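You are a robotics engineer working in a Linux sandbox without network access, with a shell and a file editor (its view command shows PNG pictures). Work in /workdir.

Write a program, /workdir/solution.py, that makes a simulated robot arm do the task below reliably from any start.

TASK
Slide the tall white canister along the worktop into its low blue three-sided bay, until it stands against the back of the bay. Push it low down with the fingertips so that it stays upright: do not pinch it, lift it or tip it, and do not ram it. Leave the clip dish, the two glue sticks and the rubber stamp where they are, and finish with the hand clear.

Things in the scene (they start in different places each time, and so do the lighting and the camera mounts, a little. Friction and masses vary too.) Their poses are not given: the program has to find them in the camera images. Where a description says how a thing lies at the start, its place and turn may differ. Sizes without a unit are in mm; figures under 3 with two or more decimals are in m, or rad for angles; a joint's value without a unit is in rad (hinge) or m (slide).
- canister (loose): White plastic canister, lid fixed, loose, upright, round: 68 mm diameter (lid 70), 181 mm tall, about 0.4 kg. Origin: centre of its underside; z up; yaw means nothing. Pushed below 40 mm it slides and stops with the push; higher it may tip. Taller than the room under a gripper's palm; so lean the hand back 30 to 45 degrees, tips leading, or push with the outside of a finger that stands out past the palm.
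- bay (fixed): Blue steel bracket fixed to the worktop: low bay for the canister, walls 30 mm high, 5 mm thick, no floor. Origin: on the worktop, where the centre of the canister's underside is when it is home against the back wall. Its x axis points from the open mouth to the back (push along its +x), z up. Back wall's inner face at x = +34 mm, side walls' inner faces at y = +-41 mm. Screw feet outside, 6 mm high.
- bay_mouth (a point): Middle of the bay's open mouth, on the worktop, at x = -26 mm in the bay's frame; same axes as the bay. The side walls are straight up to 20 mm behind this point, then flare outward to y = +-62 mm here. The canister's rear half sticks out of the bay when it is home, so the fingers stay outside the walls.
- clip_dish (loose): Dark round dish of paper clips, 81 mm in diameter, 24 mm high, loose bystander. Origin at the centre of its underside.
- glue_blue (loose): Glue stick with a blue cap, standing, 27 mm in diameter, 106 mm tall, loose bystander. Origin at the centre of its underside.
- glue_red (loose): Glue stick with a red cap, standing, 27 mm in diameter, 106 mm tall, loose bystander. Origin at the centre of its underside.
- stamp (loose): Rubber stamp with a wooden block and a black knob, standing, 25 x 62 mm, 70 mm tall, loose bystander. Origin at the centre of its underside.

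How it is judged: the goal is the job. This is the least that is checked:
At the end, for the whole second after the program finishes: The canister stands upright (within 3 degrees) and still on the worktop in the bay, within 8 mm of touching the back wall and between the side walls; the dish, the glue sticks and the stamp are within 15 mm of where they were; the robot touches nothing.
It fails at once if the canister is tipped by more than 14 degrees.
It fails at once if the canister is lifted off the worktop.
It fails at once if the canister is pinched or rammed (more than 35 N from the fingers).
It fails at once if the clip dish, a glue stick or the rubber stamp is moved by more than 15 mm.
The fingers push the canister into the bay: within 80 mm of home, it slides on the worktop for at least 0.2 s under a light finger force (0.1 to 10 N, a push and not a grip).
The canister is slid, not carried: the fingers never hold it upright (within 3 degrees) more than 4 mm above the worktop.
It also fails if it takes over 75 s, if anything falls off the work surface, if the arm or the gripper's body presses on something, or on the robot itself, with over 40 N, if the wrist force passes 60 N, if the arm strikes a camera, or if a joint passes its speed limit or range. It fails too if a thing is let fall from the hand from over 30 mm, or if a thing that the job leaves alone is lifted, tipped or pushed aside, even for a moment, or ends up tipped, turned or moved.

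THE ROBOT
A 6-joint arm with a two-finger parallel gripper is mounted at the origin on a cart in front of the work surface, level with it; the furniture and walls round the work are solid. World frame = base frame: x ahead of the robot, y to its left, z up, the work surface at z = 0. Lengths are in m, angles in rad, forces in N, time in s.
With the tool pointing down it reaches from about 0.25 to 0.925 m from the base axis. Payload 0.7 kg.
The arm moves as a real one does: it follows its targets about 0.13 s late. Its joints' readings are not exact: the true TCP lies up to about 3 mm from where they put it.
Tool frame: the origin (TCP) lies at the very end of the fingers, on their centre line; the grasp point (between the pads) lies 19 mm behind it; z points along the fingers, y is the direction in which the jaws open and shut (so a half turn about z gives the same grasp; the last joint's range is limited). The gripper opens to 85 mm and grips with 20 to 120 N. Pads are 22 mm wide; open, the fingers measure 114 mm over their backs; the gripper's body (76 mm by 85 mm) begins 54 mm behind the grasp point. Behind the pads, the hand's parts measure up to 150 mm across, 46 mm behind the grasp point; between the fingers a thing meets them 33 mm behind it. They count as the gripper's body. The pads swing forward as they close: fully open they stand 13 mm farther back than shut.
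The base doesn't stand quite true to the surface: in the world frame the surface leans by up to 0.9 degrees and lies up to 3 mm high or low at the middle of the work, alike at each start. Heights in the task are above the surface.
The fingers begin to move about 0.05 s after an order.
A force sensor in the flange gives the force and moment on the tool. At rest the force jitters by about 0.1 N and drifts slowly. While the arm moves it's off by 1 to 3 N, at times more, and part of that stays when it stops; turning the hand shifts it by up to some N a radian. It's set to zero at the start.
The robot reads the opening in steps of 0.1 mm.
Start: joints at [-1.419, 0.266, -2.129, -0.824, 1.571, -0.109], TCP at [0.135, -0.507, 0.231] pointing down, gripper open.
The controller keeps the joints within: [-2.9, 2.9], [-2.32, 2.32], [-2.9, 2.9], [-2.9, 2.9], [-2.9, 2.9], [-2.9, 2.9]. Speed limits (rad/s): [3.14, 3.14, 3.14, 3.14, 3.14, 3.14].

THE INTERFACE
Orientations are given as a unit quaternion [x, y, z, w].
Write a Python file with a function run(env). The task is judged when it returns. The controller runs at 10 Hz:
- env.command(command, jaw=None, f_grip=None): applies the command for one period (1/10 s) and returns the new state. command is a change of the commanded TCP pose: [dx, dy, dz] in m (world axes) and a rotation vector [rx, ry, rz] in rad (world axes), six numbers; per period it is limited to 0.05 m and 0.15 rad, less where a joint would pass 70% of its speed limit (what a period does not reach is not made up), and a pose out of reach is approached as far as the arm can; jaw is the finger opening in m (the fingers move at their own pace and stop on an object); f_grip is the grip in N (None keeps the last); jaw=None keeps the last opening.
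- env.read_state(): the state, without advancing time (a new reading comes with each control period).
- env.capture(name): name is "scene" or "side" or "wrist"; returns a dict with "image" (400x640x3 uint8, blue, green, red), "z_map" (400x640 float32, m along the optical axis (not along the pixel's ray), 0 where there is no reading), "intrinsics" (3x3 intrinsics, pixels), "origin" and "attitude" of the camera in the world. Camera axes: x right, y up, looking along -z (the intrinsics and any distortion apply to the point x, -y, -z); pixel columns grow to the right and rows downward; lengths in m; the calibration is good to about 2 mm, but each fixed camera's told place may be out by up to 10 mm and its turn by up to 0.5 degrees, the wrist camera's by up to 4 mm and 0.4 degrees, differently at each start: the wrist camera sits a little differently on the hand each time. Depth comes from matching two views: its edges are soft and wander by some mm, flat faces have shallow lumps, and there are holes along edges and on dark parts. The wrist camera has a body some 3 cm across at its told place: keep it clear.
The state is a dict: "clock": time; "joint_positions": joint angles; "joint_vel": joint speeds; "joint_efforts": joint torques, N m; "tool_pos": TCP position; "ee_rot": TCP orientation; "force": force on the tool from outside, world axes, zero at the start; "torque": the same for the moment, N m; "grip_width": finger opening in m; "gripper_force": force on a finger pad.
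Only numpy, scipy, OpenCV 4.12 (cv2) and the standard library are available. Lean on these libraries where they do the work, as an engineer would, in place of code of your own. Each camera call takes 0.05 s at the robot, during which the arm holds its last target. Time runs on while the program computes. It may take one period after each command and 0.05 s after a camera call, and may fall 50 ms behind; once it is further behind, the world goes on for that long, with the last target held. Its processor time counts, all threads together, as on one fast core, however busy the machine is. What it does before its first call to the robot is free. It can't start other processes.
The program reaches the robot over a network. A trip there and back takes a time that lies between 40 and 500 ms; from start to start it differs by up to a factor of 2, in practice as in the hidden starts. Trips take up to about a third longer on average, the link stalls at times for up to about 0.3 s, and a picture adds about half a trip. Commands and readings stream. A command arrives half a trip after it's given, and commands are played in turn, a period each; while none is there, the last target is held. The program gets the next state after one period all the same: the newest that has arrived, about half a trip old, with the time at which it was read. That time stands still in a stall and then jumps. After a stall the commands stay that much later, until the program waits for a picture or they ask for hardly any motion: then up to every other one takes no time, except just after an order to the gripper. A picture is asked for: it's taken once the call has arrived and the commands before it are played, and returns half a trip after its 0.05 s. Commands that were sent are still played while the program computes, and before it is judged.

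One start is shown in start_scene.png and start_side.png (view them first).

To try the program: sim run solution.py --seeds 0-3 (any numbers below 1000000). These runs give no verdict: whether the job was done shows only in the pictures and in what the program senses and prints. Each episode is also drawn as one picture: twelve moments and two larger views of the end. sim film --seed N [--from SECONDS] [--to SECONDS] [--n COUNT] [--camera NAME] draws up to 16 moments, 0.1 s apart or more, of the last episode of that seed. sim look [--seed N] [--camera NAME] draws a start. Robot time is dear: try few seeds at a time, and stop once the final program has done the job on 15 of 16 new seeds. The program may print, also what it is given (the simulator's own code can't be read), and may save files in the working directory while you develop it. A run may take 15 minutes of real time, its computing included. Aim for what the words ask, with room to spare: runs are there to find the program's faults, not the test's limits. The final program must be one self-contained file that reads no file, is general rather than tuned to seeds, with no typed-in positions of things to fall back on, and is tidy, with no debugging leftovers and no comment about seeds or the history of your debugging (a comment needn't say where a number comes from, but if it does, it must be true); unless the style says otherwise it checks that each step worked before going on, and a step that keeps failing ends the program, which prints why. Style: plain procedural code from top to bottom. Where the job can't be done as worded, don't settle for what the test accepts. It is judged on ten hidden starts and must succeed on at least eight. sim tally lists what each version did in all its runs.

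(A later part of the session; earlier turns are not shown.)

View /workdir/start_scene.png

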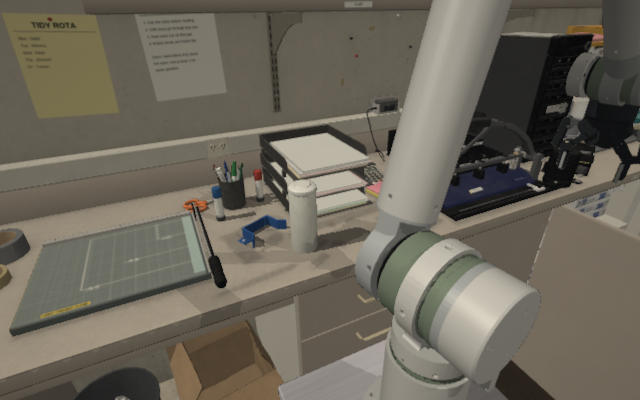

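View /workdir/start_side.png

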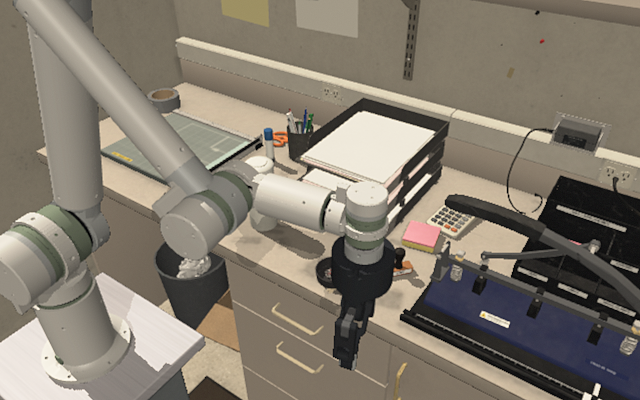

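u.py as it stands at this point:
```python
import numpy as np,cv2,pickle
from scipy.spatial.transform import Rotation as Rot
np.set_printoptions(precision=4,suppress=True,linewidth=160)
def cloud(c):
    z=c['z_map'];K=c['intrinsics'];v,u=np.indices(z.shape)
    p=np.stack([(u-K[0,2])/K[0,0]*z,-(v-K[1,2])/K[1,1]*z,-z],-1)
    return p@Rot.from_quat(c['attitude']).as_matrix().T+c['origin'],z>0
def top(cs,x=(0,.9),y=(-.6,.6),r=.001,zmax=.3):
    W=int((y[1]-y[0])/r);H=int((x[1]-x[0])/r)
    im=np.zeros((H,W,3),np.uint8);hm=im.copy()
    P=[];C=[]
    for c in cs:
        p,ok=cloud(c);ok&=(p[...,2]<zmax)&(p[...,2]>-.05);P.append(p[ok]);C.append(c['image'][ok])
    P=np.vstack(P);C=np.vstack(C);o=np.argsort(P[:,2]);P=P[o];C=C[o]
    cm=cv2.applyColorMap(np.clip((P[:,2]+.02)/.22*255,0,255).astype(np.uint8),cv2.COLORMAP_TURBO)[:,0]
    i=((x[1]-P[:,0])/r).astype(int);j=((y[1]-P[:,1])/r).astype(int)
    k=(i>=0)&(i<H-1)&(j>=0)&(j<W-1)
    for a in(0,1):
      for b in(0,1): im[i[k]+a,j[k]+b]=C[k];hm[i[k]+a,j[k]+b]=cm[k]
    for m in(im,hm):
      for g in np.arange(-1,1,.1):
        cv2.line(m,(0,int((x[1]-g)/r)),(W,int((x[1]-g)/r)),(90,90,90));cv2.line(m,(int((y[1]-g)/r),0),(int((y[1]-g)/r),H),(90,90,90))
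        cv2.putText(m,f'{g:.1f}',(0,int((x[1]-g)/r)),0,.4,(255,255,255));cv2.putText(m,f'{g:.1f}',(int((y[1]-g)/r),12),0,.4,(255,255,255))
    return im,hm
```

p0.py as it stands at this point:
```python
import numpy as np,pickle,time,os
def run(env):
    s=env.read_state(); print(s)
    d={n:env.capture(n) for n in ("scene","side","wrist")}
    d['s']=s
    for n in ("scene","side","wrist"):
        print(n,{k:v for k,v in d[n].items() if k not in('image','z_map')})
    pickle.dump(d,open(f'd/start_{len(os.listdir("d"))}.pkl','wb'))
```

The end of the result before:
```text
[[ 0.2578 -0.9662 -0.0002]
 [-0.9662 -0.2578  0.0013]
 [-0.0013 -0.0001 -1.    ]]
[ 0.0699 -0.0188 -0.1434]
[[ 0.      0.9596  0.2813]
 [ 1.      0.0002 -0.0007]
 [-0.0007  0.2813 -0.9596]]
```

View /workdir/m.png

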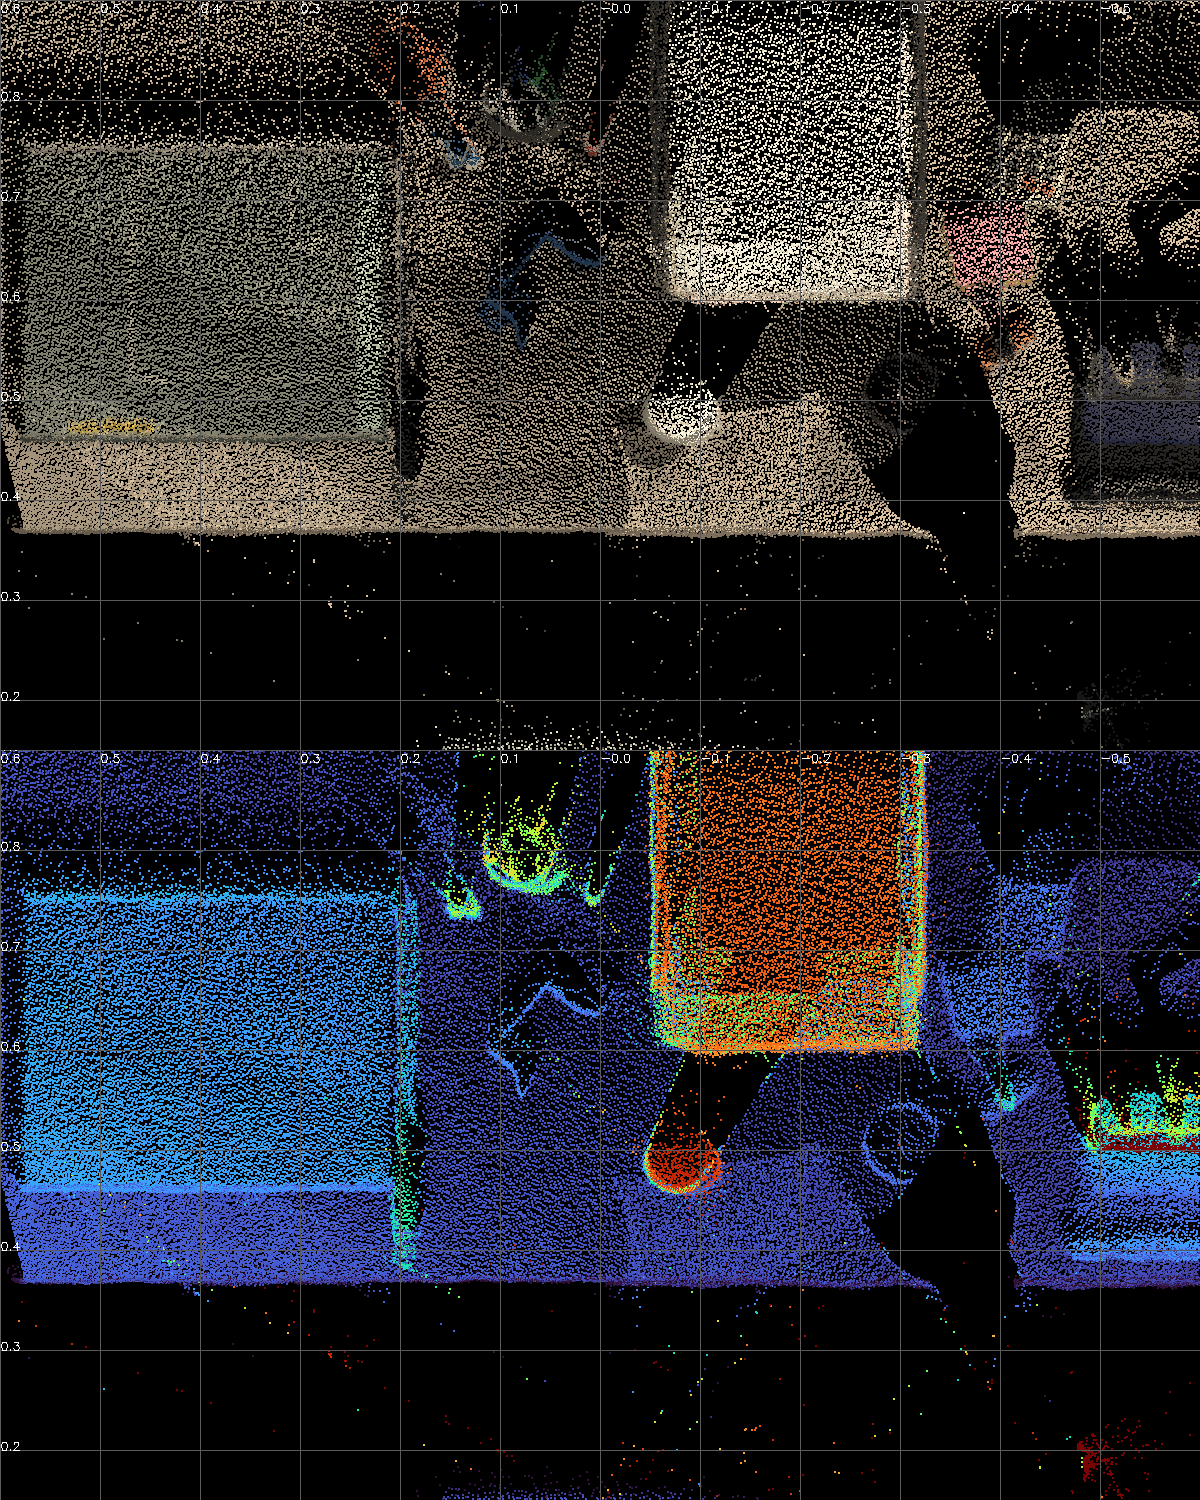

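```bash
cd /workdir; cat > p1.py <<'E'
import numpy as np,pickle,time,os
from scipy.spatial.transform import Rotation as Rot
def att(h,lean):
    return Rot.from_euler('z',h)*Rot.from_euler('y',-lean)*Rot.from_euler('x',np.pi)
def run(env):
    s=env.read_state(); L=[];C=[]
    cur=[s['tool_pos'].copy(),Rot.from_quat(s['ee_rot'])]
    def go(p,R,v=.25,jaw=None):
        p=np.array(p);p0,R0=cur;rv=(R*R0.inv()).as_rotvec()
        n=int(max(np.linalg.norm(p-p0)/v,np.linalg.norm(rv)/.7)*15)+2
        t=np.linspace(0,1,n+1);t=t*t*(3-2*t)
        for d in np.diff(t): L.append(env.command(np.r_[(p-p0)*d,rv*d],jaw=jaw))
        cur[:]=p,R
    def look():
        for i in range(10): L.append(env.command(np.zeros(6)))
        s=L[-1];print(round(s['clock'],2),(s['tool_pos']-cur[0]).round(4),(Rot.from_quat(s['ee_rot'])*cur[1].inv()).as_rotvec().round(4),s['joint_positions'].round(2),s['force'].round(2),s['grip_width'])
        C.append({n:env.capture(n) for n in('wrist','scene','side')});C[-1]['s']=s
    go([.2,-.46,.32],cur[1],jaw=.03)
    go([.42,-.2,.32],att(-.2,0))
    go([.50,-.06,.29],att(.85,.28));look()
    go([.56,.01,.25],att(.85,.28));look()
    go([.43,-.14,.26],att(.85,.78));look()
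    go([.43,-.14,.10],att(.85,.78));look()
    go([.43,-.14,.10],att(1.4,.78));look()
    go([.43,-.14,.10],att(.3,.78));look()
    pickle.dump((L,C),open('d/p1.pkl','wb'))
E
sim run p1.py --seeds 1; ls pics
```

```text
seed 1: ran (25.88 s)
  peaks (forces smoothed over 0.04 s; joint_speed as a share of its limit): {'wrist_N': 1.07, 'joint_speed': 0.48}
  printed:
    6.81 [-0.0003 -0.0002  0.0002] [ 0.0011 -0.0004 -0.0001] [-0.35  0.11 -2.21 -0.85  1.83 -1.18] [-3.36 11.72  1.53] 0.029998
    9.57 [ 0.     -0.0003  0.0005] [ 0.0009 -0.001  -0.0001] [-0.18  0.29 -2.15 -1.02  1.81 -1.01] [-3.21 11.13  1.76] 0.029998
    12.82 [ 0.0002 -0.0004  0.0007] [ 0.0005 -0.0013  0.    ] [-0.79  0.12 -2.43 -0.91  2.35 -1.67] [-5.54  8.88  3.64] 0.029998
    15.88 [ 0.0001 -0.0003  0.0006] [ 0.0009 -0.001  -0.0001] [-0.79  0.7  -2.59 -1.65  2.35 -1.67] [-5.86  8.42  2.93] 0.029998
    19.13 [ 0.     -0.0002  0.0005] [ 0.0014 -0.0003 -0.0001] [-0.74  0.52 -2.27 -0.73  2.21 -2.3 ] [-6.54  6.99  3.05] 0.029998
    23.56 [ 0.0001 -0.0003  0.0005] [ 0.0003 -0.0014 -0.0001] [-0.75  1.2  -2.73 -2.82  2.23 -0.89] [-4.1   9.12  3.64] 0.029998
seed 1 drawn, picture: /workdir/pics/film_2_1.png
1 run
film_2_1.png
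look_1.png
look_2.png
look_3.png
look_4.png
look_5.png
look_6.png
look_7.png
```

View /workdir/pics/film_2_1.png

```bash
cd /workdir; python3 -c "
from u import *
L,C=pickle.load(open('d/p1.pkl','rb'))
rows=[]
for c in C[:4]:
    w=c['wrist'];p,ok=cloud(w)
    h=cv2.applyColorMap(np.clip((p[...,2]+.02)/.22*255,0,255).astype(np.uint8),cv2.COLORMAP_TURBO);h[~ok]=0
    print(w['z_map'][ok].min())
    rows.append(np.hstack([w['image'],h]))
cv2.imwrite('m.png',np.vstack(rows))
for s in L[::2]: print(round(s['clock'],2),s['tool_pos'],s['force'].round(2),np.abs(s['joint_vel']).max().round(3))
"
```

View /workdir/m.png

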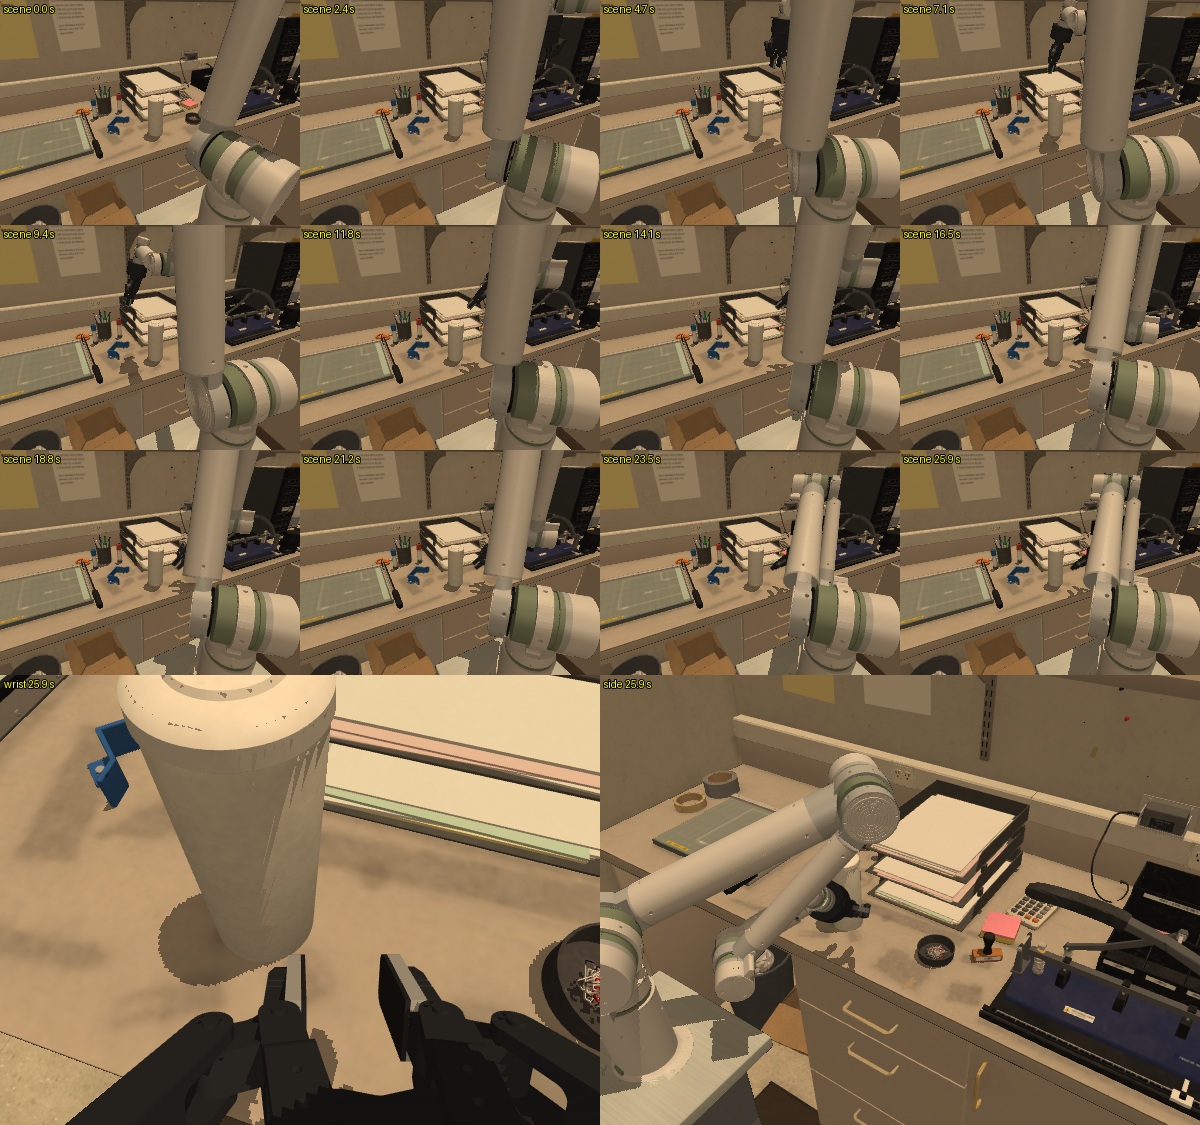

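```text
0.06549785
0.06587554
0.065403774
0.065360166
0.01 [ 0.1353 -0.5069  0.2308] [ 0.16  0.   -0.2 ] 0.001
0.21 [ 0.1353 -0.5069  0.231 ] [ 0.05 -0.33 -0.11] 0.029
0.4 [ 0.1418 -0.5003  0.2402] [-0.05 -0.22  0.25] 0.297
0.61 [ 0.1613 -0.4874  0.2674] [ 0.13  0.74 -0.95] 0.445
0.82 [ 0.1827 -0.4722  0.2971] [-0.15  1.04 -0.69] 0.402
1.0 [ 0.1956 -0.463   0.3152] [0.21 0.05 1.34] 0.194
1.22 [ 0.2012 -0.4589  0.3204] [-0.15  0.07  0.02] 0.057
1.42 [ 0.2095 -0.4514  0.3224] [ 0.73  0.04 -0.16] 0.152
1.62 [ 0.2232 -0.4331  0.3208] [-0.25  2.16 -0.85] 0.238
1.81 [ 0.2407 -0.4122  0.3205] [0.29 2.05 0.82] 0.301
2.01 [ 0.2627 -0.3862  0.3206] [ 1.76  1.39 -0.71] 0.347
2.22 [ 0.2881 -0.3561  0.3206] [ 3.1   2.48 -0.98] 0.417
2.41 [ 0.3131 -0.3265  0.3207] [2.51 2.83 0.67] 0.441
2.62 [ 0.3401 -0.2945  0.3207] [3.76 4.72 1.75] 0.437
2.82 [ 0.3636 -0.2649  0.3207] [2.21 4.6  1.26] 0.401
3.01 [ 0.3824 -0.2389  0.3205] [ 1.8   6.43 -0.08] 0.34
3.22 [ 0.4011 -0.2182  0.3209] [ 3.62  7.19 -0.42] 0.245
3.42 [ 0.4141 -0.2058  0.3205] [3.86 7.65 0.66] 0.136
3.61 [ 0.4192 -0.2007  0.3203] [ 3.08  7.69 -0.58] 0.032
3.8 [ 0.4217 -0.1988  0.321 ] [ 3.04  7.6  -0.37] 0.118
4.02 [ 0.4266 -0.1922  0.3206] [ 2.06  7.9  -0.28] 0.242
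4.22 [ 0.4318 -0.1812  0.3171] [2.19 7.41 0.18] 0.333
4.42 [ 0.4393 -0.168   0.3143] [2.21 8.03 1.  ] 0.401
4.61 [ 0.4477 -0.1534  0.3112] [2.01 9.02 1.55] 0.446
4.79 [ 0.4562 -0.1384  0.308 ] [0.34 9.6  1.42] 0.469
5.02 [ 0.4669 -0.1196  0.304 ] [-0.26  9.82  2.29] 0.468
5.2 [ 0.4754 -0.1048  0.3008] [-1.01 11.07  1.49] 0.445
5.42 [ 0.4845 -0.0887  0.2973] [-1.51 10.67  0.53] 0.392
5.62 [ 0.4916 -0.0762  0.2946] [-2.83 11.91  1.48] 0.316
5.82 [ 0.4966 -0.0668  0.2921] [-3.14 11.4   0.99] 0.214
6.02 [ 0.4991 -0.0615  0.2905] [-3.22 11.87  1.42] 0.084
6.21 [ 0.4997 -0.0603  0.2902] [-3.3  11.47  1.85] 0.01
6.41 [ 0.4997 -0.0602  0.2902] [-3.67 11.26  1.65] 0.002
6.62 [ 0.4997 -0.0602  0.2902] [-3.63 11.36  1.73] 0.001
6.81 [ 0.4997 -0.0602  0.2902] [-3.36 11.72  1.53] 0.002
7.97 [ 0.4997 -0.0602  0.2902] [-3.25 11.38  1.7 ] 0.001
8.14 [ 0.5028 -0.0568  0.2887] [-3.28 11.32  2.59] 0.151
8.37 [ 0.5196 -0.0377  0.2779] [-4.15 11.25  2.91] 0.311
8.57 [ 0.5407 -0.0125  0.2631] [-3.26 11.6   1.06] 0.319
8.77 [0.5562 0.0061 0.252 ] [-2.25 11.84  1.47] 0.143
8.97 [0.5599 0.0097 0.2504] [-3.41 11.3   1.93] 0.011
9.16 [0.56   0.0097 0.2505] [-3.26 11.36  1.79] 0.002
9.37 [0.56   0.0097 0.2505] [-3.08 11.32  1.85] 0.001
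9.57 [0.56   0.0097 0.2505] [-3.21 11.13  1.76] 0.001
10.7 [0.56   0.0097 0.2505] [-3.28 11.39  1.96] 0.001
10.92 [0.5599 0.0087 0.2512] [-2.06 12.69  2.18] 0.177
11.11 [ 0.5442 -0.0083  0.2506] [-3.41 11.5   2.57] 0.434
11.32 [ 0.5186 -0.0386  0.2528] [-3.7  13.96  3.12] 0.642
11.52 [ 0.4899 -0.073   0.2557] [-3.94  8.93  2.71] 0.738
11.71 [ 0.463  -0.1044  0.2578] [-5.09  7.97  2.48] 0.759
11.91 [ 0.4416 -0.1294  0.2597] [-6.08  9.17  4.12] 0.541
12.12 [ 0.4316 -0.14    0.2603] [-5.54  8.65  2.9 ] 0.11
12.32 [ 0.4306 -0.1401  0.2605] [-5.53  8.67  3.3 ] 0.013
12.52 [ 0.4304 -0.1402  0.2606] [-5.77  8.83  3.77] 0.005
12.7 [ 0.4303 -0.1404  0.2607] [-5.71  8.84  3.92] 0.003
13.86 [ 0.4299 -0.1402  0.2604] [-5.41  9.17  3.4 ] 0.001
14.07 [ 0.4297 -0.1399  0.2601] [-5.27  9.05  3.62] 0.034
14.28 [ 0.4301 -0.1403  0.2493] [-6.2   8.45  4.71] 0.552
14.46 [ 0.4304 -0.1406  0.22  ] [-6.14 10.17  2.94] 0.897
14.68 [ 0.4306 -0.1408  0.1747] [-4.62  8.83  3.22] 1.011
14.87 [ 0.4304 -0.1407  0.136 ] [-6.09  7.96  3.81] 0.797
15.07 [ 0.4299 -0.1402  0.1084] [-5.56  8.48  3.39] 0.339
15.28 [ 0.4301 -0.1404  0.1016] [-5.99  8.93  2.78] 0.036
15.47 [ 0.4302 -0.1405  0.1013] [-5.65  8.3   3.16] 0.008
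15.68 [ 0.4301 -0.1404  0.1008] [-5.9   8.34  3.18] 0.004
15.88 [ 0.4301 -0.1403  0.1006] [-5.86  8.42  2.93] 0.001
17.03 [ 0.43   -0.1403  0.1005] [-5.87  8.23  3.17] 0.001
17.24 [ 0.4276 -0.1378  0.0977] [-5.82  8.55  2.19] 0.418
17.44 [ 0.4269 -0.1385  0.0969] [-5.92  8.38  3.46] 0.907
17.64 [ 0.4265 -0.1405  0.0969] [-6.67  8.36  2.86] 1.096
17.84 [ 0.4265 -0.1409  0.097 ] [-6.08  8.69  3.5 ] 0.997
18.04 [ 0.4266 -0.1409  0.0971] [-6.56  8.29  2.97] 0.735
18.24 [ 0.4267 -0.1409  0.0972] [-6.4   7.61  3.9 ] 0.402
18.44 [ 0.4277 -0.1409  0.0981] [-7.18  7.65  3.71] 0.074
18.64 [ 0.4292 -0.1404  0.0997] [-6.62  7.17  3.33] 0.013
18.83 [ 0.4298 -0.1402  0.1003] [-7.21  7.46  3.01] 0.004
19.04 [ 0.43   -0.1402  0.1005] [-6.69  6.74  2.82] 0.001
20.18 [ 0.4301 -0.1403  0.1005] [-7.01  7.03  3.06] 0.001
20.38 [ 0.4301 -0.1403  0.1005] [-6.87  6.51  3.16] 0.001
20.57 [ 0.4324 -0.1405  0.1017] [-6.91  6.68  3.08] 0.233
20.77 [ 0.432  -0.1394  0.1027] [-6.82  7.1   3.11] 0.412
20.98 [ 0.4325 -0.1399  0.1036] [-6.18  7.71  3.19] 0.677
21.18 [ 0.4325 -0.14    0.1036] [-5.77  8.02  2.15] 0.933
21.38 [ 0.4326 -0.1402  0.1035] [-6.43  7.27  2.98] 1.192
21.57 [ 0.4326 -0.1403  0.1035] [-6.26  7.98  3.32] 1.413
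21.77 [ 0.4326 -0.1403  0.1034] [-4.42  8.45  3.15] 1.505
21.98 [ 0.4321 -0.1416  0.1035] [-5.57  8.09  2.36] 1.409
22.18 [ 0.4313 -0.143   0.1033] [-4.71  9.4   2.61] 1.147
22.38 [ 0.4311 -0.1428  0.1031] [-4.59  8.29  3.43] 0.816
22.57 [ 0.431  -0.1426  0.103 ] [-4.05  9.78  3.59] 0.489
22.77 [ 0.4309 -0.1422  0.1027] [-3.39  8.94  3.63] 0.179
22.98 [ 0.4304 -0.1411  0.1015] [-3.87  8.9   3.36] 0.019
23.18 [ 0.4302 -0.1406  0.1009] [-3.97  9.13  3.52] 0.007
23.38 [ 0.4301 -0.1404  0.1006] [-4.08  8.78  3.79] 0.002
23.56 [ 0.4301 -0.1403  0.1005] [-4.1   9.12  3.64] 0.001
```

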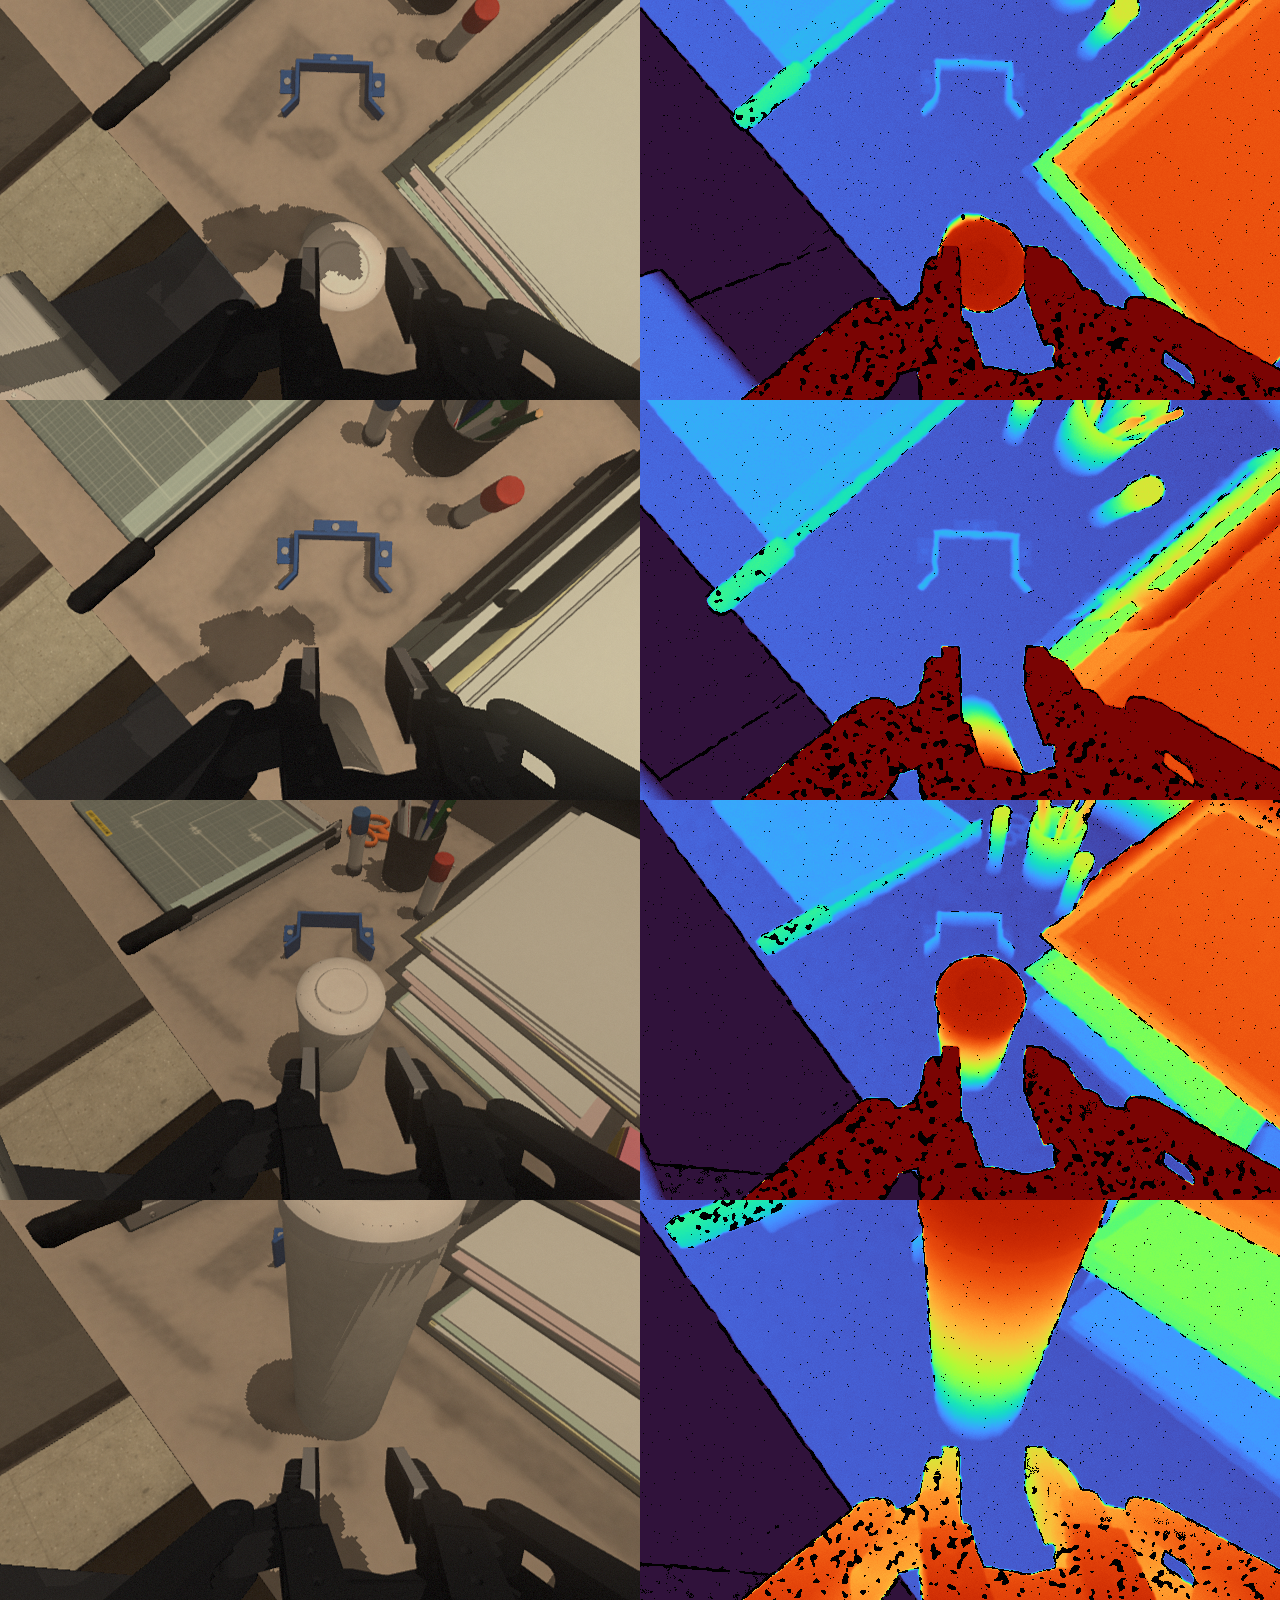

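```bash
cd /workdir; cat > kin.py <<'E'
from u import *
from scipy.optimize import least_squares
L,C=pickle.load(open('d/p1.pkl','rb'))
Q=np.array([s['joint_positions'] for s in L]);P=np.array([s['tool_pos'] for s in L]);R=Rot.from_quat([s['ee_rot'] for s in L])
import itertools
ax=dict(x=[1,0,0],y=[0,1,0],z=[0,0,1])
best=[]
for a5 in 'xz':
 for a6 in 'xyz':
  for sg in itertools.product([1,-1],repeat=5):
    A=[np.array(ax[k])*s for k,s in zip('zyyy'+a5+a6,(1,)+sg)]
    T=Rot.identity(len(Q))
    for i in range(6):T=T*Rot.from_rotvec(Q[:,i,None]*A[i])
    E=T.inv()*R;best.append(((E*E[0].inv()).magnitude().max(),A,E[0].as_matrix()))
best.sort(key=lambda b:b[0]);print(best[0],best[1][0])
A=best[0][1]
T=Rot.identity(len(Q));M=[]
for i in range(6):T=T*Rot.from_rotvec(Q[:,i,None]*A[i]);M.append(T.as_matrix())
M=np.concatenate(M,2).reshape(-1,18)
x,res,*_=np.linalg.lstsq(M,P.ravel(),rcond=1e-6);print(x.reshape(6,3),np.abs(M@x-P.ravel()).max())
E
python3 kin.py; python3 -c "
from u import *
L,C=pickle.load(open('d/p1.pkl','rb'))
a,b=top([c['wrist'] for c in C[:3]],x=(.35,.8),y=(-.25,.25),r=.0007,zmax=.2)
cv2.imwrite('m.png',np.hstack([a,b]))
import matplotlib
" ; python3 -c "
from u import *
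L,C=pickle.load(open('d/p1.pkl','rb'))
im=np.zeros((600,1200,3),np.uint8)
for c in C[:3]:
  p,ok=cloud(c['wrist']);s=c['s'];t=Rot.from_quat(s['ee_rot']).inv().apply(p[ok]-s['tool_pos']);t=t[(t[:,2]<.01)&(np.abs(t[:,1])<.09)]
  for a,o in((1,300),(0,900)):
    im[np.clip((100-t[:,2]*3000).astype(int),0,599),np.clip((o+t[:,a]*3000).astype(int),0,1199)]=255
im[100::30]|=60;im[:,::30]|=60;im[:,[300,900]]=(0,0,255)
cv2.imwrite('m2.png',im)
"
```

View /workdir/m.png

View /workdir/m2.png

```text
(np.float64(7.322423755269881e-16), [array([0, 0, 1]), array([0, 1, 0]), array([ 0, -1,  0]), array([0, 1, 0]), array([0, 0, 1]), array([ 0, -1,  0])], array([[ 0., -1., -0.],
       [ 0.,  0., -1.],
       [ 1.,  0.,  0.]])) 0.9888303583721593
[[-0.      0.0143  0.2548]
 [ 0.      0.0143  0.4607]
 [ 0.      0.0143  0.3438]
 [-0.      0.0143  0.0836]
 [ 0.     -0.1079  0.0836]
 [ 0.     -0.1079 -0.    ]] 9.43689570931383e-16
Traceback (most recent call last):
  File "<string>", line 6, in <module>
    import matplotlib
ModuleNotFoundError: No module named 'matplotlib'
```

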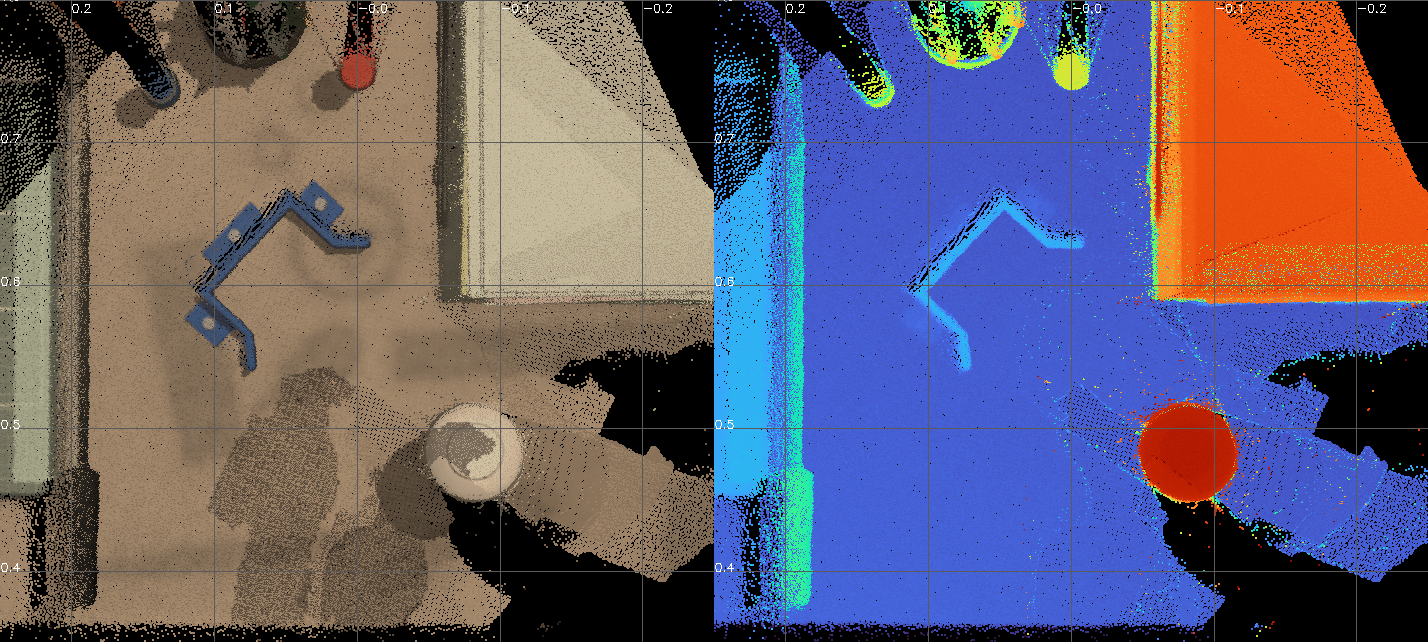

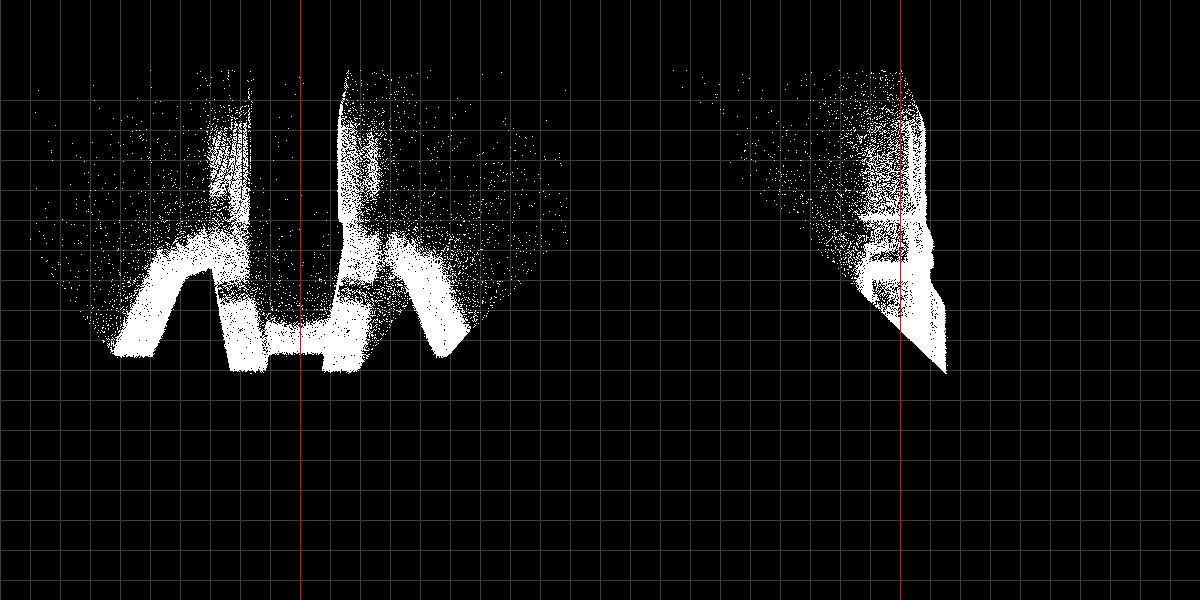

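```bash
cd /workdir; cat > p0.py <<'E'
import pickle,os
def run(env):
    d=env.capture("scene")
    pickle.dump(d,open(f'd/sc_{d["origin"][0]:.6f}.pkl','wb'));print(d['origin'][0])
E
sim run p0.py --seeds 0-13 | grep -v peaks | paste - - - - | head -20
python3 -c "
from u import *
import glob
ims=[top([pickle.load(open(f,'rb'))],x=(.35,.8),y=(-.45,.25),r=.0018,zmax=.2)[1] for f in sorted(glob.glob('d/sc_*'))]
ims+=[ims[0]*0]*2
cv2.imwrite('m.png',np.vstack([np.hstack(ims[i:i+4]) for i in (0,4,8,12)]))"
```

View /workdir/m.png

```text
seed 0: ran (1.51 s)	  printed:	    -0.1859696762885697	seed 1: ran (1.6 s)
  printed:	    -0.16808079093379427	seed 2: ran (1.49 s)	  printed:
    -0.19186763925840114	seed 3: ran (1.5 s)	  printed:	    -0.18096579791407774
seed 4: ran (1.59 s)	  printed:	    -0.17474940590328047	seed 5: ran (1.52 s)
  printed:	    -0.17716207545218127	seed 6: ran (1.54 s)	  printed:
    -0.16704301952527378	seed 7: ran (1.52 s)	  printed:	    -0.2010276062627918
seed 8: ran (1.52 s)	  printed:	    -0.19835601739352143	seed 9: ran (1.52 s)
  printed:	    -0.19189244712215375	seed 10: ran (1.5 s)	  printed:
    -0.19920906059066834	seed 11: ran (1.56 s)	  printed:	    -0.19920727328796706
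seed 12: ran (1.57 s)	  printed:	    -0.1702948697035228	seed 13: ran (1.53 s)
  printed:	    -0.18343094452537206	14 run
```

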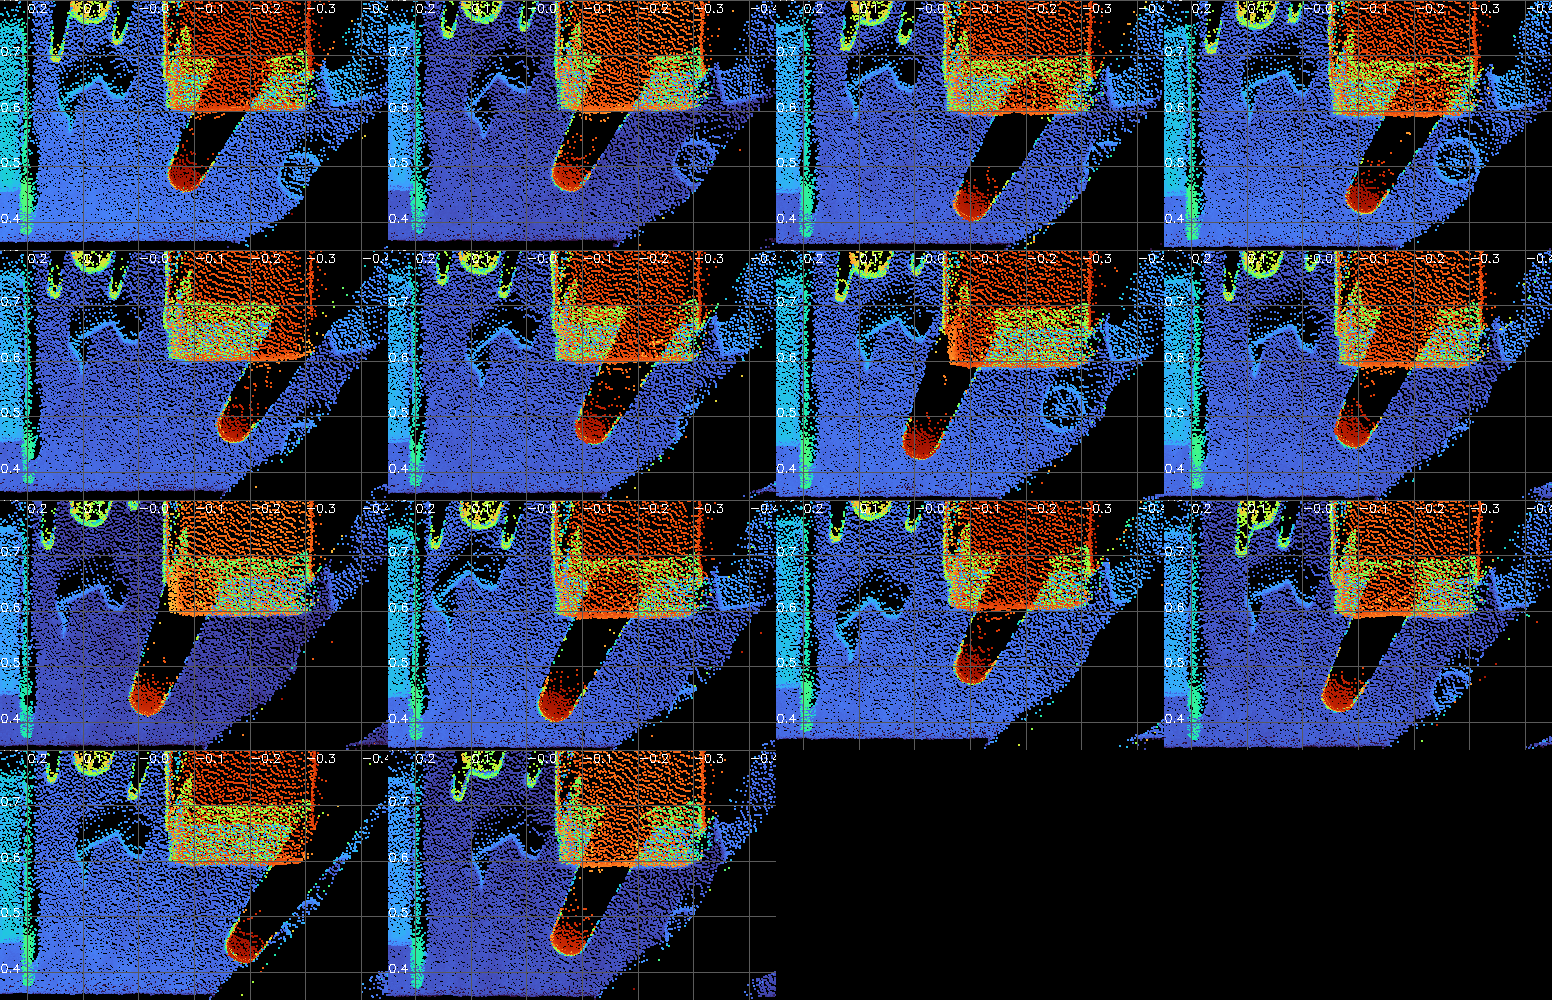

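```bash
cd /workdir; cat > per.py <<'E'
import cv2
import numpy as np
from scipy import ndimage
from scipy.optimize import least_squares
from scipy.spatial import cKDTree
from scipy.spatial.transform import Rotation
RADIUS=.034;HEIGHT=.181
WALL=np.array([[-.0278,.0637],[-.0070,.0435],[.0365,.0435],[.0365,-.0435],[-.0070,-.0435],[-.0278,-.0637]])
def unit(a): return np.array([np.cos(a),np.sin(a)])
def turn(a): return np.array([[np.cos(a),-np.sin(a)],[np.sin(a),np.cos(a)]])
def cloud_of(shot):
    depth,k=shot['z_map'],shot['intrinsics']
    kernel=np.ones((3,3),np.uint8)
    rows,cols=np.nonzero(depth>0)
    z=depth[rows,cols]
    local=np.c_[(cols-k[0,2])/k[0,0]*z,(k[1,2]-rows)/k[1,1]*z,-z]
    return Rotation.from_quat(shot['attitude']).apply(local)+shot['origin'],shot['image'][rows,cols].astype(float)
def fit_worktop(p):
    p=p[np.abs(p[:,2])<.025][::7]
    A=np.c_[p[:,:2],np.ones(len(p))]
    plane=np.array([0,0,np.median(p[:,2])])
    for band in(.012,.006,.003,.002):
        k=np.abs(A@plane-p[:,2])<band
        plane=np.linalg.lstsq(A[k],p[k,2],rcond=None)[0]
    return plane
def heights(p,plane): return p[:,2]-p[:,:2]@plane[:2]-plane[2]
def clusters(xy,cell):
    idx=((xy-xy.min(0))/cell).astype(int);g=np.zeros(idx.max(0)+1,bool);g[tuple(idx.T)]=1
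    lab,n=ndimage.label(g,np.ones((3,3)));l=lab[tuple(idx.T)]
    return [xy[l==i] for i in np.flatnonzero(np.bincount(l)>=40)]
def wall_dist(xy):
    a,d=WALL[:-1],np.diff(WALL,axis=0)
    r=xy[:,None]-a;t=np.clip((r*d).sum(2)/(d*d).sum(1),0,1)
    return np.linalg.norm(r-t[...,None]*d,axis=2).min(1)
def find_bay(p,c,plane):
    h=heights(p,plane);b,g,r=c.T
    xy=p[(h>.014)&(h<.04)&(b>1.35*r+4)&(b>1.1*g)&(np.hypot(p[:,0],p[:,1])<.95),:2]
    out=[]
    for q in clusters(xy,.01):
        if not .07<np.linalg.norm(np.ptp(q,axis=0))<.22: continue
        q=q[::len(q)//400+1]
        f=min((least_squares(lambda b:wall_dist((q-b[:2])@turn(b[2])),np.r_[q.mean(0),a],loss='soft_l1',f_scale=.003,x_scale=[1,1,20],max_nfev=30) for a in np.arange(6)*np.pi/3),key=lambda f:f.cost)
        out.append((np.mean(f.fun<.005),f.x,len(q)))
    return out
def find_can(p,c,plane):
    h=heights(p,plane)
    out=[]
    for q in clusters(p[(h>.16)&(h<.19)&(np.hypot(p[:,0],p[:,1])<.95),:2],.006):
        cen,rad=cv2.minEnclosingCircle(q.astype('f4'))
        if .025<rad<.06:
            m=q.mean(0);k=(np.linalg.norm(p[:,:2]-m,axis=1)<.055)&(h>.04)&(h<.16);s=p[k,:2]
            if len(s)<30: out.append((m,rad,len(q)));continue
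            f=least_squares(lambda x:np.linalg.norm(s-x,axis=1)-RADIUS,m,loss='cauchy',f_scale=.002)
            out.append((f.x,m,round(rad,3),len(q),len(s),np.mean(abs(f.fun)<.004).round(2)))
    return out
if __name__=='__main__':
    import glob,pickle
    np.set_printoptions(precision=4,suppress=True,linewidth=160)
    L,C=pickle.load(open('d/p1.pkl','rb'));lay=[]
    for s in [pickle.load(open(f,'rb')) for f in sorted(glob.glob('d/sc_*'))]+[c['wrist'] for c in C]:
        p,c=cloud_of(s);pl=fit_worktop(p[(p[:,0]>.3)&(np.hypot(p[:,0],p[:,1])<.9)]);b=find_bay(p,c,pl);k=find_can(p,c,pl)
        print(pl,b,'\n     ',k)
        if b and k:
            B=b[0][1];print('      rel',(k[0][0]-B[:2])@turn(B[2]),np.degrees(B[2]),'tray',(np.array([.59,-.055])-B[:2])@turn(B[2]));lay.append((B,k[0][0]))
    pickle.dump(lay,open('d/lay.pkl','wb'))
E
python3 per.py
```

```text
[-0.0045  0.005   0.014 ] [(np.float64(0.9087591240875912), array([0.6089, 0.0882, 6.8697]), 274)] 
      [(array([0.0043, 0.0238]), array([-0.013 ,  0.0393]), 0.057, 1933, 1882, np.float64(0.62)), (array([ 0.4939, -0.0859]), array([ 0.4791, -0.079 ]), 0.035, 354, 1107, np.float64(0.98))]
      rel [-0.5392  0.281 ] 393.60443502353485 tray [-0.095  -0.1088]
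[-0.0065  0.0084  0.0029] [(np.float64(0.9184397163120568), array([0.6097, 0.055 , 0.8297]), 282)] 
      [(array([ 0.4943, -0.0788]), array([ 0.4798, -0.0723]), 0.047, 382, 1143, np.float64(0.98)), (array([ 0.6603, -0.1435]), array([ 0.663 , -0.1501]), 0.049, 49, 434, np.float64(0.21)), (array([ 0.7526, -0.1752]), array([ 0.7527, -0.1744]), 0.038, 44, 274, np.float64(0.2))]
      rel [-0.1767 -0.0052] 47.53918359606577 tray [-0.0945 -0.0597]
[-0.0021  0.      0.0055] [(np.float64(0.25663716814159293), array([ 0.4532, -0.7419,  5.7929]), 226), (np.float64(0.8654545454545455), array([0.6304, 0.0699, 0.4788]), 275)] 
      [(array([-0.0023,  0.0197]), array([-0.0196,  0.0364]), 0.058, 1707, 1895, np.float64(0.62)), (array([ 0.4416, -0.1046]), array([ 0.4269, -0.0962]), 0.037, 427, 1166, np.float64(0.99))]
      rel [-0.7605  0.4574] 331.9079840172716 tray [-0.2028  0.6704]
[-0.0117  0.0029  0.0141] [(np.float64(0.881578947368421), array([0.6241, 0.0561, 0.4369]), 152)] 
      [(array([-0.0057,  0.0214]), array([-0.0206,  0.0375]), 0.055, 1842, 2237, np.float64(0.6)), (array([ 0.4537, -0.1119]), array([ 0.4404, -0.1029]), 0.037, 392, 1125, np.float64(0.99))]
      rel [-0.5853  0.235 ] 25.032601118999953 tray [-0.0779 -0.0862]
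[-0.0096  0.0013  0.01  ] [(np.float64(0.8921933085501859), array([0.6219, 0.0687, 0.5547]), 269)] 
      [(array([ 0.4916, -0.1739]), array([ 0.4776, -0.1643]), 0.041, 330, 1037, np.float64(0.97)), (array([ 0.7064, -0.0732]), array([ 0.7127, -0.0553]), 0.039, 65, 618, np.float64(0.26))]
      rel [-0.2385 -0.1376] 31.78119431723299 tray [-0.0923 -0.0884]
[-0.0037  0.0002  0.0062] [(np.float64(0.9033457249070632), array([0.6061, 0.052 , 0.6756]), 269)] 
      [(array([0.0005, 0.0232]), array([-0.0181,  0.0389]), 0.06, 1713, 1679, np.float64(0.65)), (array([ 0.4893, -0.1208]), array([ 0.4758, -0.1126]), 0.045, 391, 1080, np.float64(0.98)), (array([ 0.7214, -0.1352]), array([ 0.735 , -0.1388]), 0.037, 58, 385, np.float64(0.24)), (array([ 0.8172, -0.2568]), array([ 0.8193, -0.2605]), 0.051, 73, 193, np.float64(0.18))]
      rel [-0.4906  0.3563] 38.711530386447144 tray [-0.0795 -0.0734]
[-0.0031  0.003   0.0099] [(np.float64(0.8953068592057761), array([0.6275, 0.0504, 0.5277]), 277)] 
      [(array([-0.0859,  0.0164]), array([-0.0814, -0.0135]), 0.034, 75, 628, np.float64(0.56)), (array([-0.0103,  0.0217]), array([-0.0242,  0.0375]), 0.053, 1836, 2676, np.float64(0.57)), (array([ 0.4617, -0.0109]), array([ 0.4473, -0.0059]), 0.045, 461, 1244, np.float64(0.98)), (array([ 0.6254, -0.2195]), array([ 0.6286, -0.2225]), 0.037, 81, 966, np.float64(0.27))]
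      rel [-0.6335  0.3298] 30.233179612924683 tray [-0.0854 -0.0722]
[-0.0112  0.0115  0.0106] [(np.float64(0.8938775510204081), array([0.6146, 0.0455, 0.4089]), 245)] 
      [(array([-0.0855,  0.0121]), array([-0.0804, -0.0182]), 0.038, 103, 873, np.float64(0.59)), (array([-0.0126,  0.015 ]), array([-0.0249,  0.031 ]), 0.05, 1776, 3036, np.float64(0.54)), (array([ 0.4834, -0.0921]), array([ 0.4697, -0.0846]), 0.043, 419, 1162, np.float64(0.98)), (array([ 0.6308, -0.1294]), array([ 0.6409, -0.1363]), 0.029, 46, 658, np.float64(0.23))]
      rel [-0.6557  0.2478] 23.428311068220225 tray [-0.0625 -0.0824]
[-0.0058  0.0114  0.0003] [(np.float64(0.8777777777777778), array([0.5966, 0.0942, 0.446 ]), 270)] 
      [(array([-0.0819,  0.022 ]), array([-0.0795, -0.0075]), 0.038, 87, 573, np.float64(0.57)), (array([-0.0085,  0.0253]), array([-0.0229,  0.0411]), 0.055, 1674, 2178, np.float64(0.58)), (array([ 0.4516, -0.0158]), array([ 0.4353, -0.01  ]), 0.037, 454, 1199, np.float64(0.98))]
      rel [-0.6432  0.2275] 25.551442951718766 tray [-0.0703 -0.1317]
[-0.0008  0.0111  0.0071] [(np.float64(0.9032258064516129), array([0.6178, 0.1128, 0.7547]), 279)] 
      [(array([ 0.4401, -0.0537]), array([ 0.4269, -0.0469]), 0.044, 443, 1235, np.float64(0.98))]
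      rel [-0.2435  0.0004] 43.24272776030964 tray [-0.1352 -0.1032]
[-0.0005 -0.0006  0.0085] [(np.float64(0.5233644859813084), array([ 0.5148, -0.828 ,  1.5009]), 107), (np.float64(0.9090909090909091), array([0.5669, 0.0878, 0.7668]), 165)] 
      [(array([-0.0714,  0.0151]), array([-0.0694, -0.0119]), 0.027, 92, 575, np.float64(0.54)), (array([0.0015, 0.0182]), array([-0.0139,  0.0342]), 0.056, 1526, 2173, np.float64(0.57)), (array([ 0.5076, -0.105 ]), array([ 0.4937, -0.0974]), 0.04, 339, 1026, np.float64(0.97)), (array([ 0.7218, -0.0769]), array([ 0.727 , -0.0583]), 0.056, 89, 548, np.float64(0.27)), (array([ 0.728 , -0.1318]), array([ 0.7335, -0.1449]), 0.06, 92, 355, np.float64(0.25)), (array([ 0.8329, -0.0769]), array([ 0.8292, -0.0593]), 0.041, 48, 313, np.float64(0.23))]
      rel [0.8001 0.6436] 85.9968752938735 tray [ 0.7764 -0.021 ]
[-0.0117  0.0025  0.0076] [(np.float64(0.8514492753623188), array([0.606 , 0.0493, 0.4372]), 276)] 
      [(array([-0.0859,  0.0131]), array([-0.0793, -0.0187]), 0.04, 83, 716, np.float64(0.6)), (array([-0.0108,  0.0176]), array([-0.0231,  0.0339]), 0.059, 1709, 2770, np.float64(0.56)), (array([ 0.4571, -0.0677]), array([ 0.442 , -0.0602]), 0.038, 389, 1101, np.float64(0.98)), (array([ 0.6287, -0.1116]), array([ 0.6396, -0.1198]), 0.039, 65, 775, np.float64(0.24)), (array([ 0.6316, -0.2673]), array([ 0.642 , -0.2706]), 0.042, 70, 758, np.float64(0.25))]
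      rel [-0.6421  0.2602] 25.051924702364662 tray [-0.0587 -0.0877]
[-0.0034  0.0083  0.0107] [(np.float64(0.24), array([ 0.4751, -0.7585,  3.7057]), 100), (np.float64(0.900523560209424), array([0.6017, 0.0584, 0.4544]), 191)] 
      [(array([ 0.4552, -0.1907]), array([ 0.4395, -0.1802]), 0.037, 342, 1084, np.float64(0.97))]
      rel [-0.2867 -0.4905] 212.32285197661946 tray [-0.4732 -0.5331]
[-0.0098  0.0065  0.0038] [(np.float64(0.4), array([ 0.5037, -0.8165,  2.1544]), 145), (np.float64(0.875), array([0.5974, 0.0457, 0.4955]), 152)] 
      [(array([ 0.4686, -0.0777]), array([ 0.4538, -0.071 ]), 0.043, 373, 1159, np.float64(0.98))]
      rel [ 0.6358 -0.3778] 123.4380289004585 tray [ 0.5879 -0.4916]
[-0.0116  0.003   0.0093] [(np.float64(0.975609756097561), array([0.6034, 0.0505, 0.8172]), 328)] 
      [(array([ 0.4847, -0.0814]), array([ 0.4892, -0.0823]), 0.039, 5116, 372, np.float64(0.89))]
      rel [-0.1774 -0.0037] 46.82077559530067 tray [-0.0861 -0.0624]
[-0.0117  0.0032  0.0097] [(np.float64(0.9823321554770318), array([0.6028, 0.0508, 0.825 ]), 283)] 
      []
[-0.0132  0.0039  0.0082] [(np.float64(0.9095890410958904), array([0.6035, 0.0517, 0.8169]), 365)] 
      [(array([ 0.4839, -0.081 ]), array([ 0.4798, -0.0856]), 0.048, 5817, 2259, np.float64(0.96))]
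      rel [-0.1786 -0.0037] 46.80526557665127 tray [-0.0871 -0.0632]
[-0.0134  0.0039  0.0088] [] 
      [(array([ 0.4011, -0.1803]), array([ 0.3968, -0.1767]), 0.026, 7267, 25560, np.float64(0.25)), (array([ 0.4845, -0.0811]), array([ 0.4653, -0.1005]), 0.039, 11248, 17175, np.float64(0.99))]
Traceback (most recent call last):
  File "/workdir/per.py", line 61, in <module>
    p,c=cloud_of(s);pl=fit_worktop(p[(p[:,0]>.3)&(np.hypot(p[:,0],p[:,1])<.9)]);b=find_bay(p,c,pl);k=find_can(p,c,pl)
                                                                                  ~~~~~~~~^^^^^^^^
  File "/workdir/per.py", line 39, in find_bay
    for q in clusters(xy,.01):
             ~~~~~~~~^^^^^^^^
  File "/workdir/per.py", line 28, in clusters
    idx=((xy-xy.min(0))/cell).astype(int);g=np.zeros(idx.max(0)+1,bool);g[tuple(idx.T)]=1
             ~~~~~~^^^
ValueError: zero-size array to reduction operation minimum which has no identity
```

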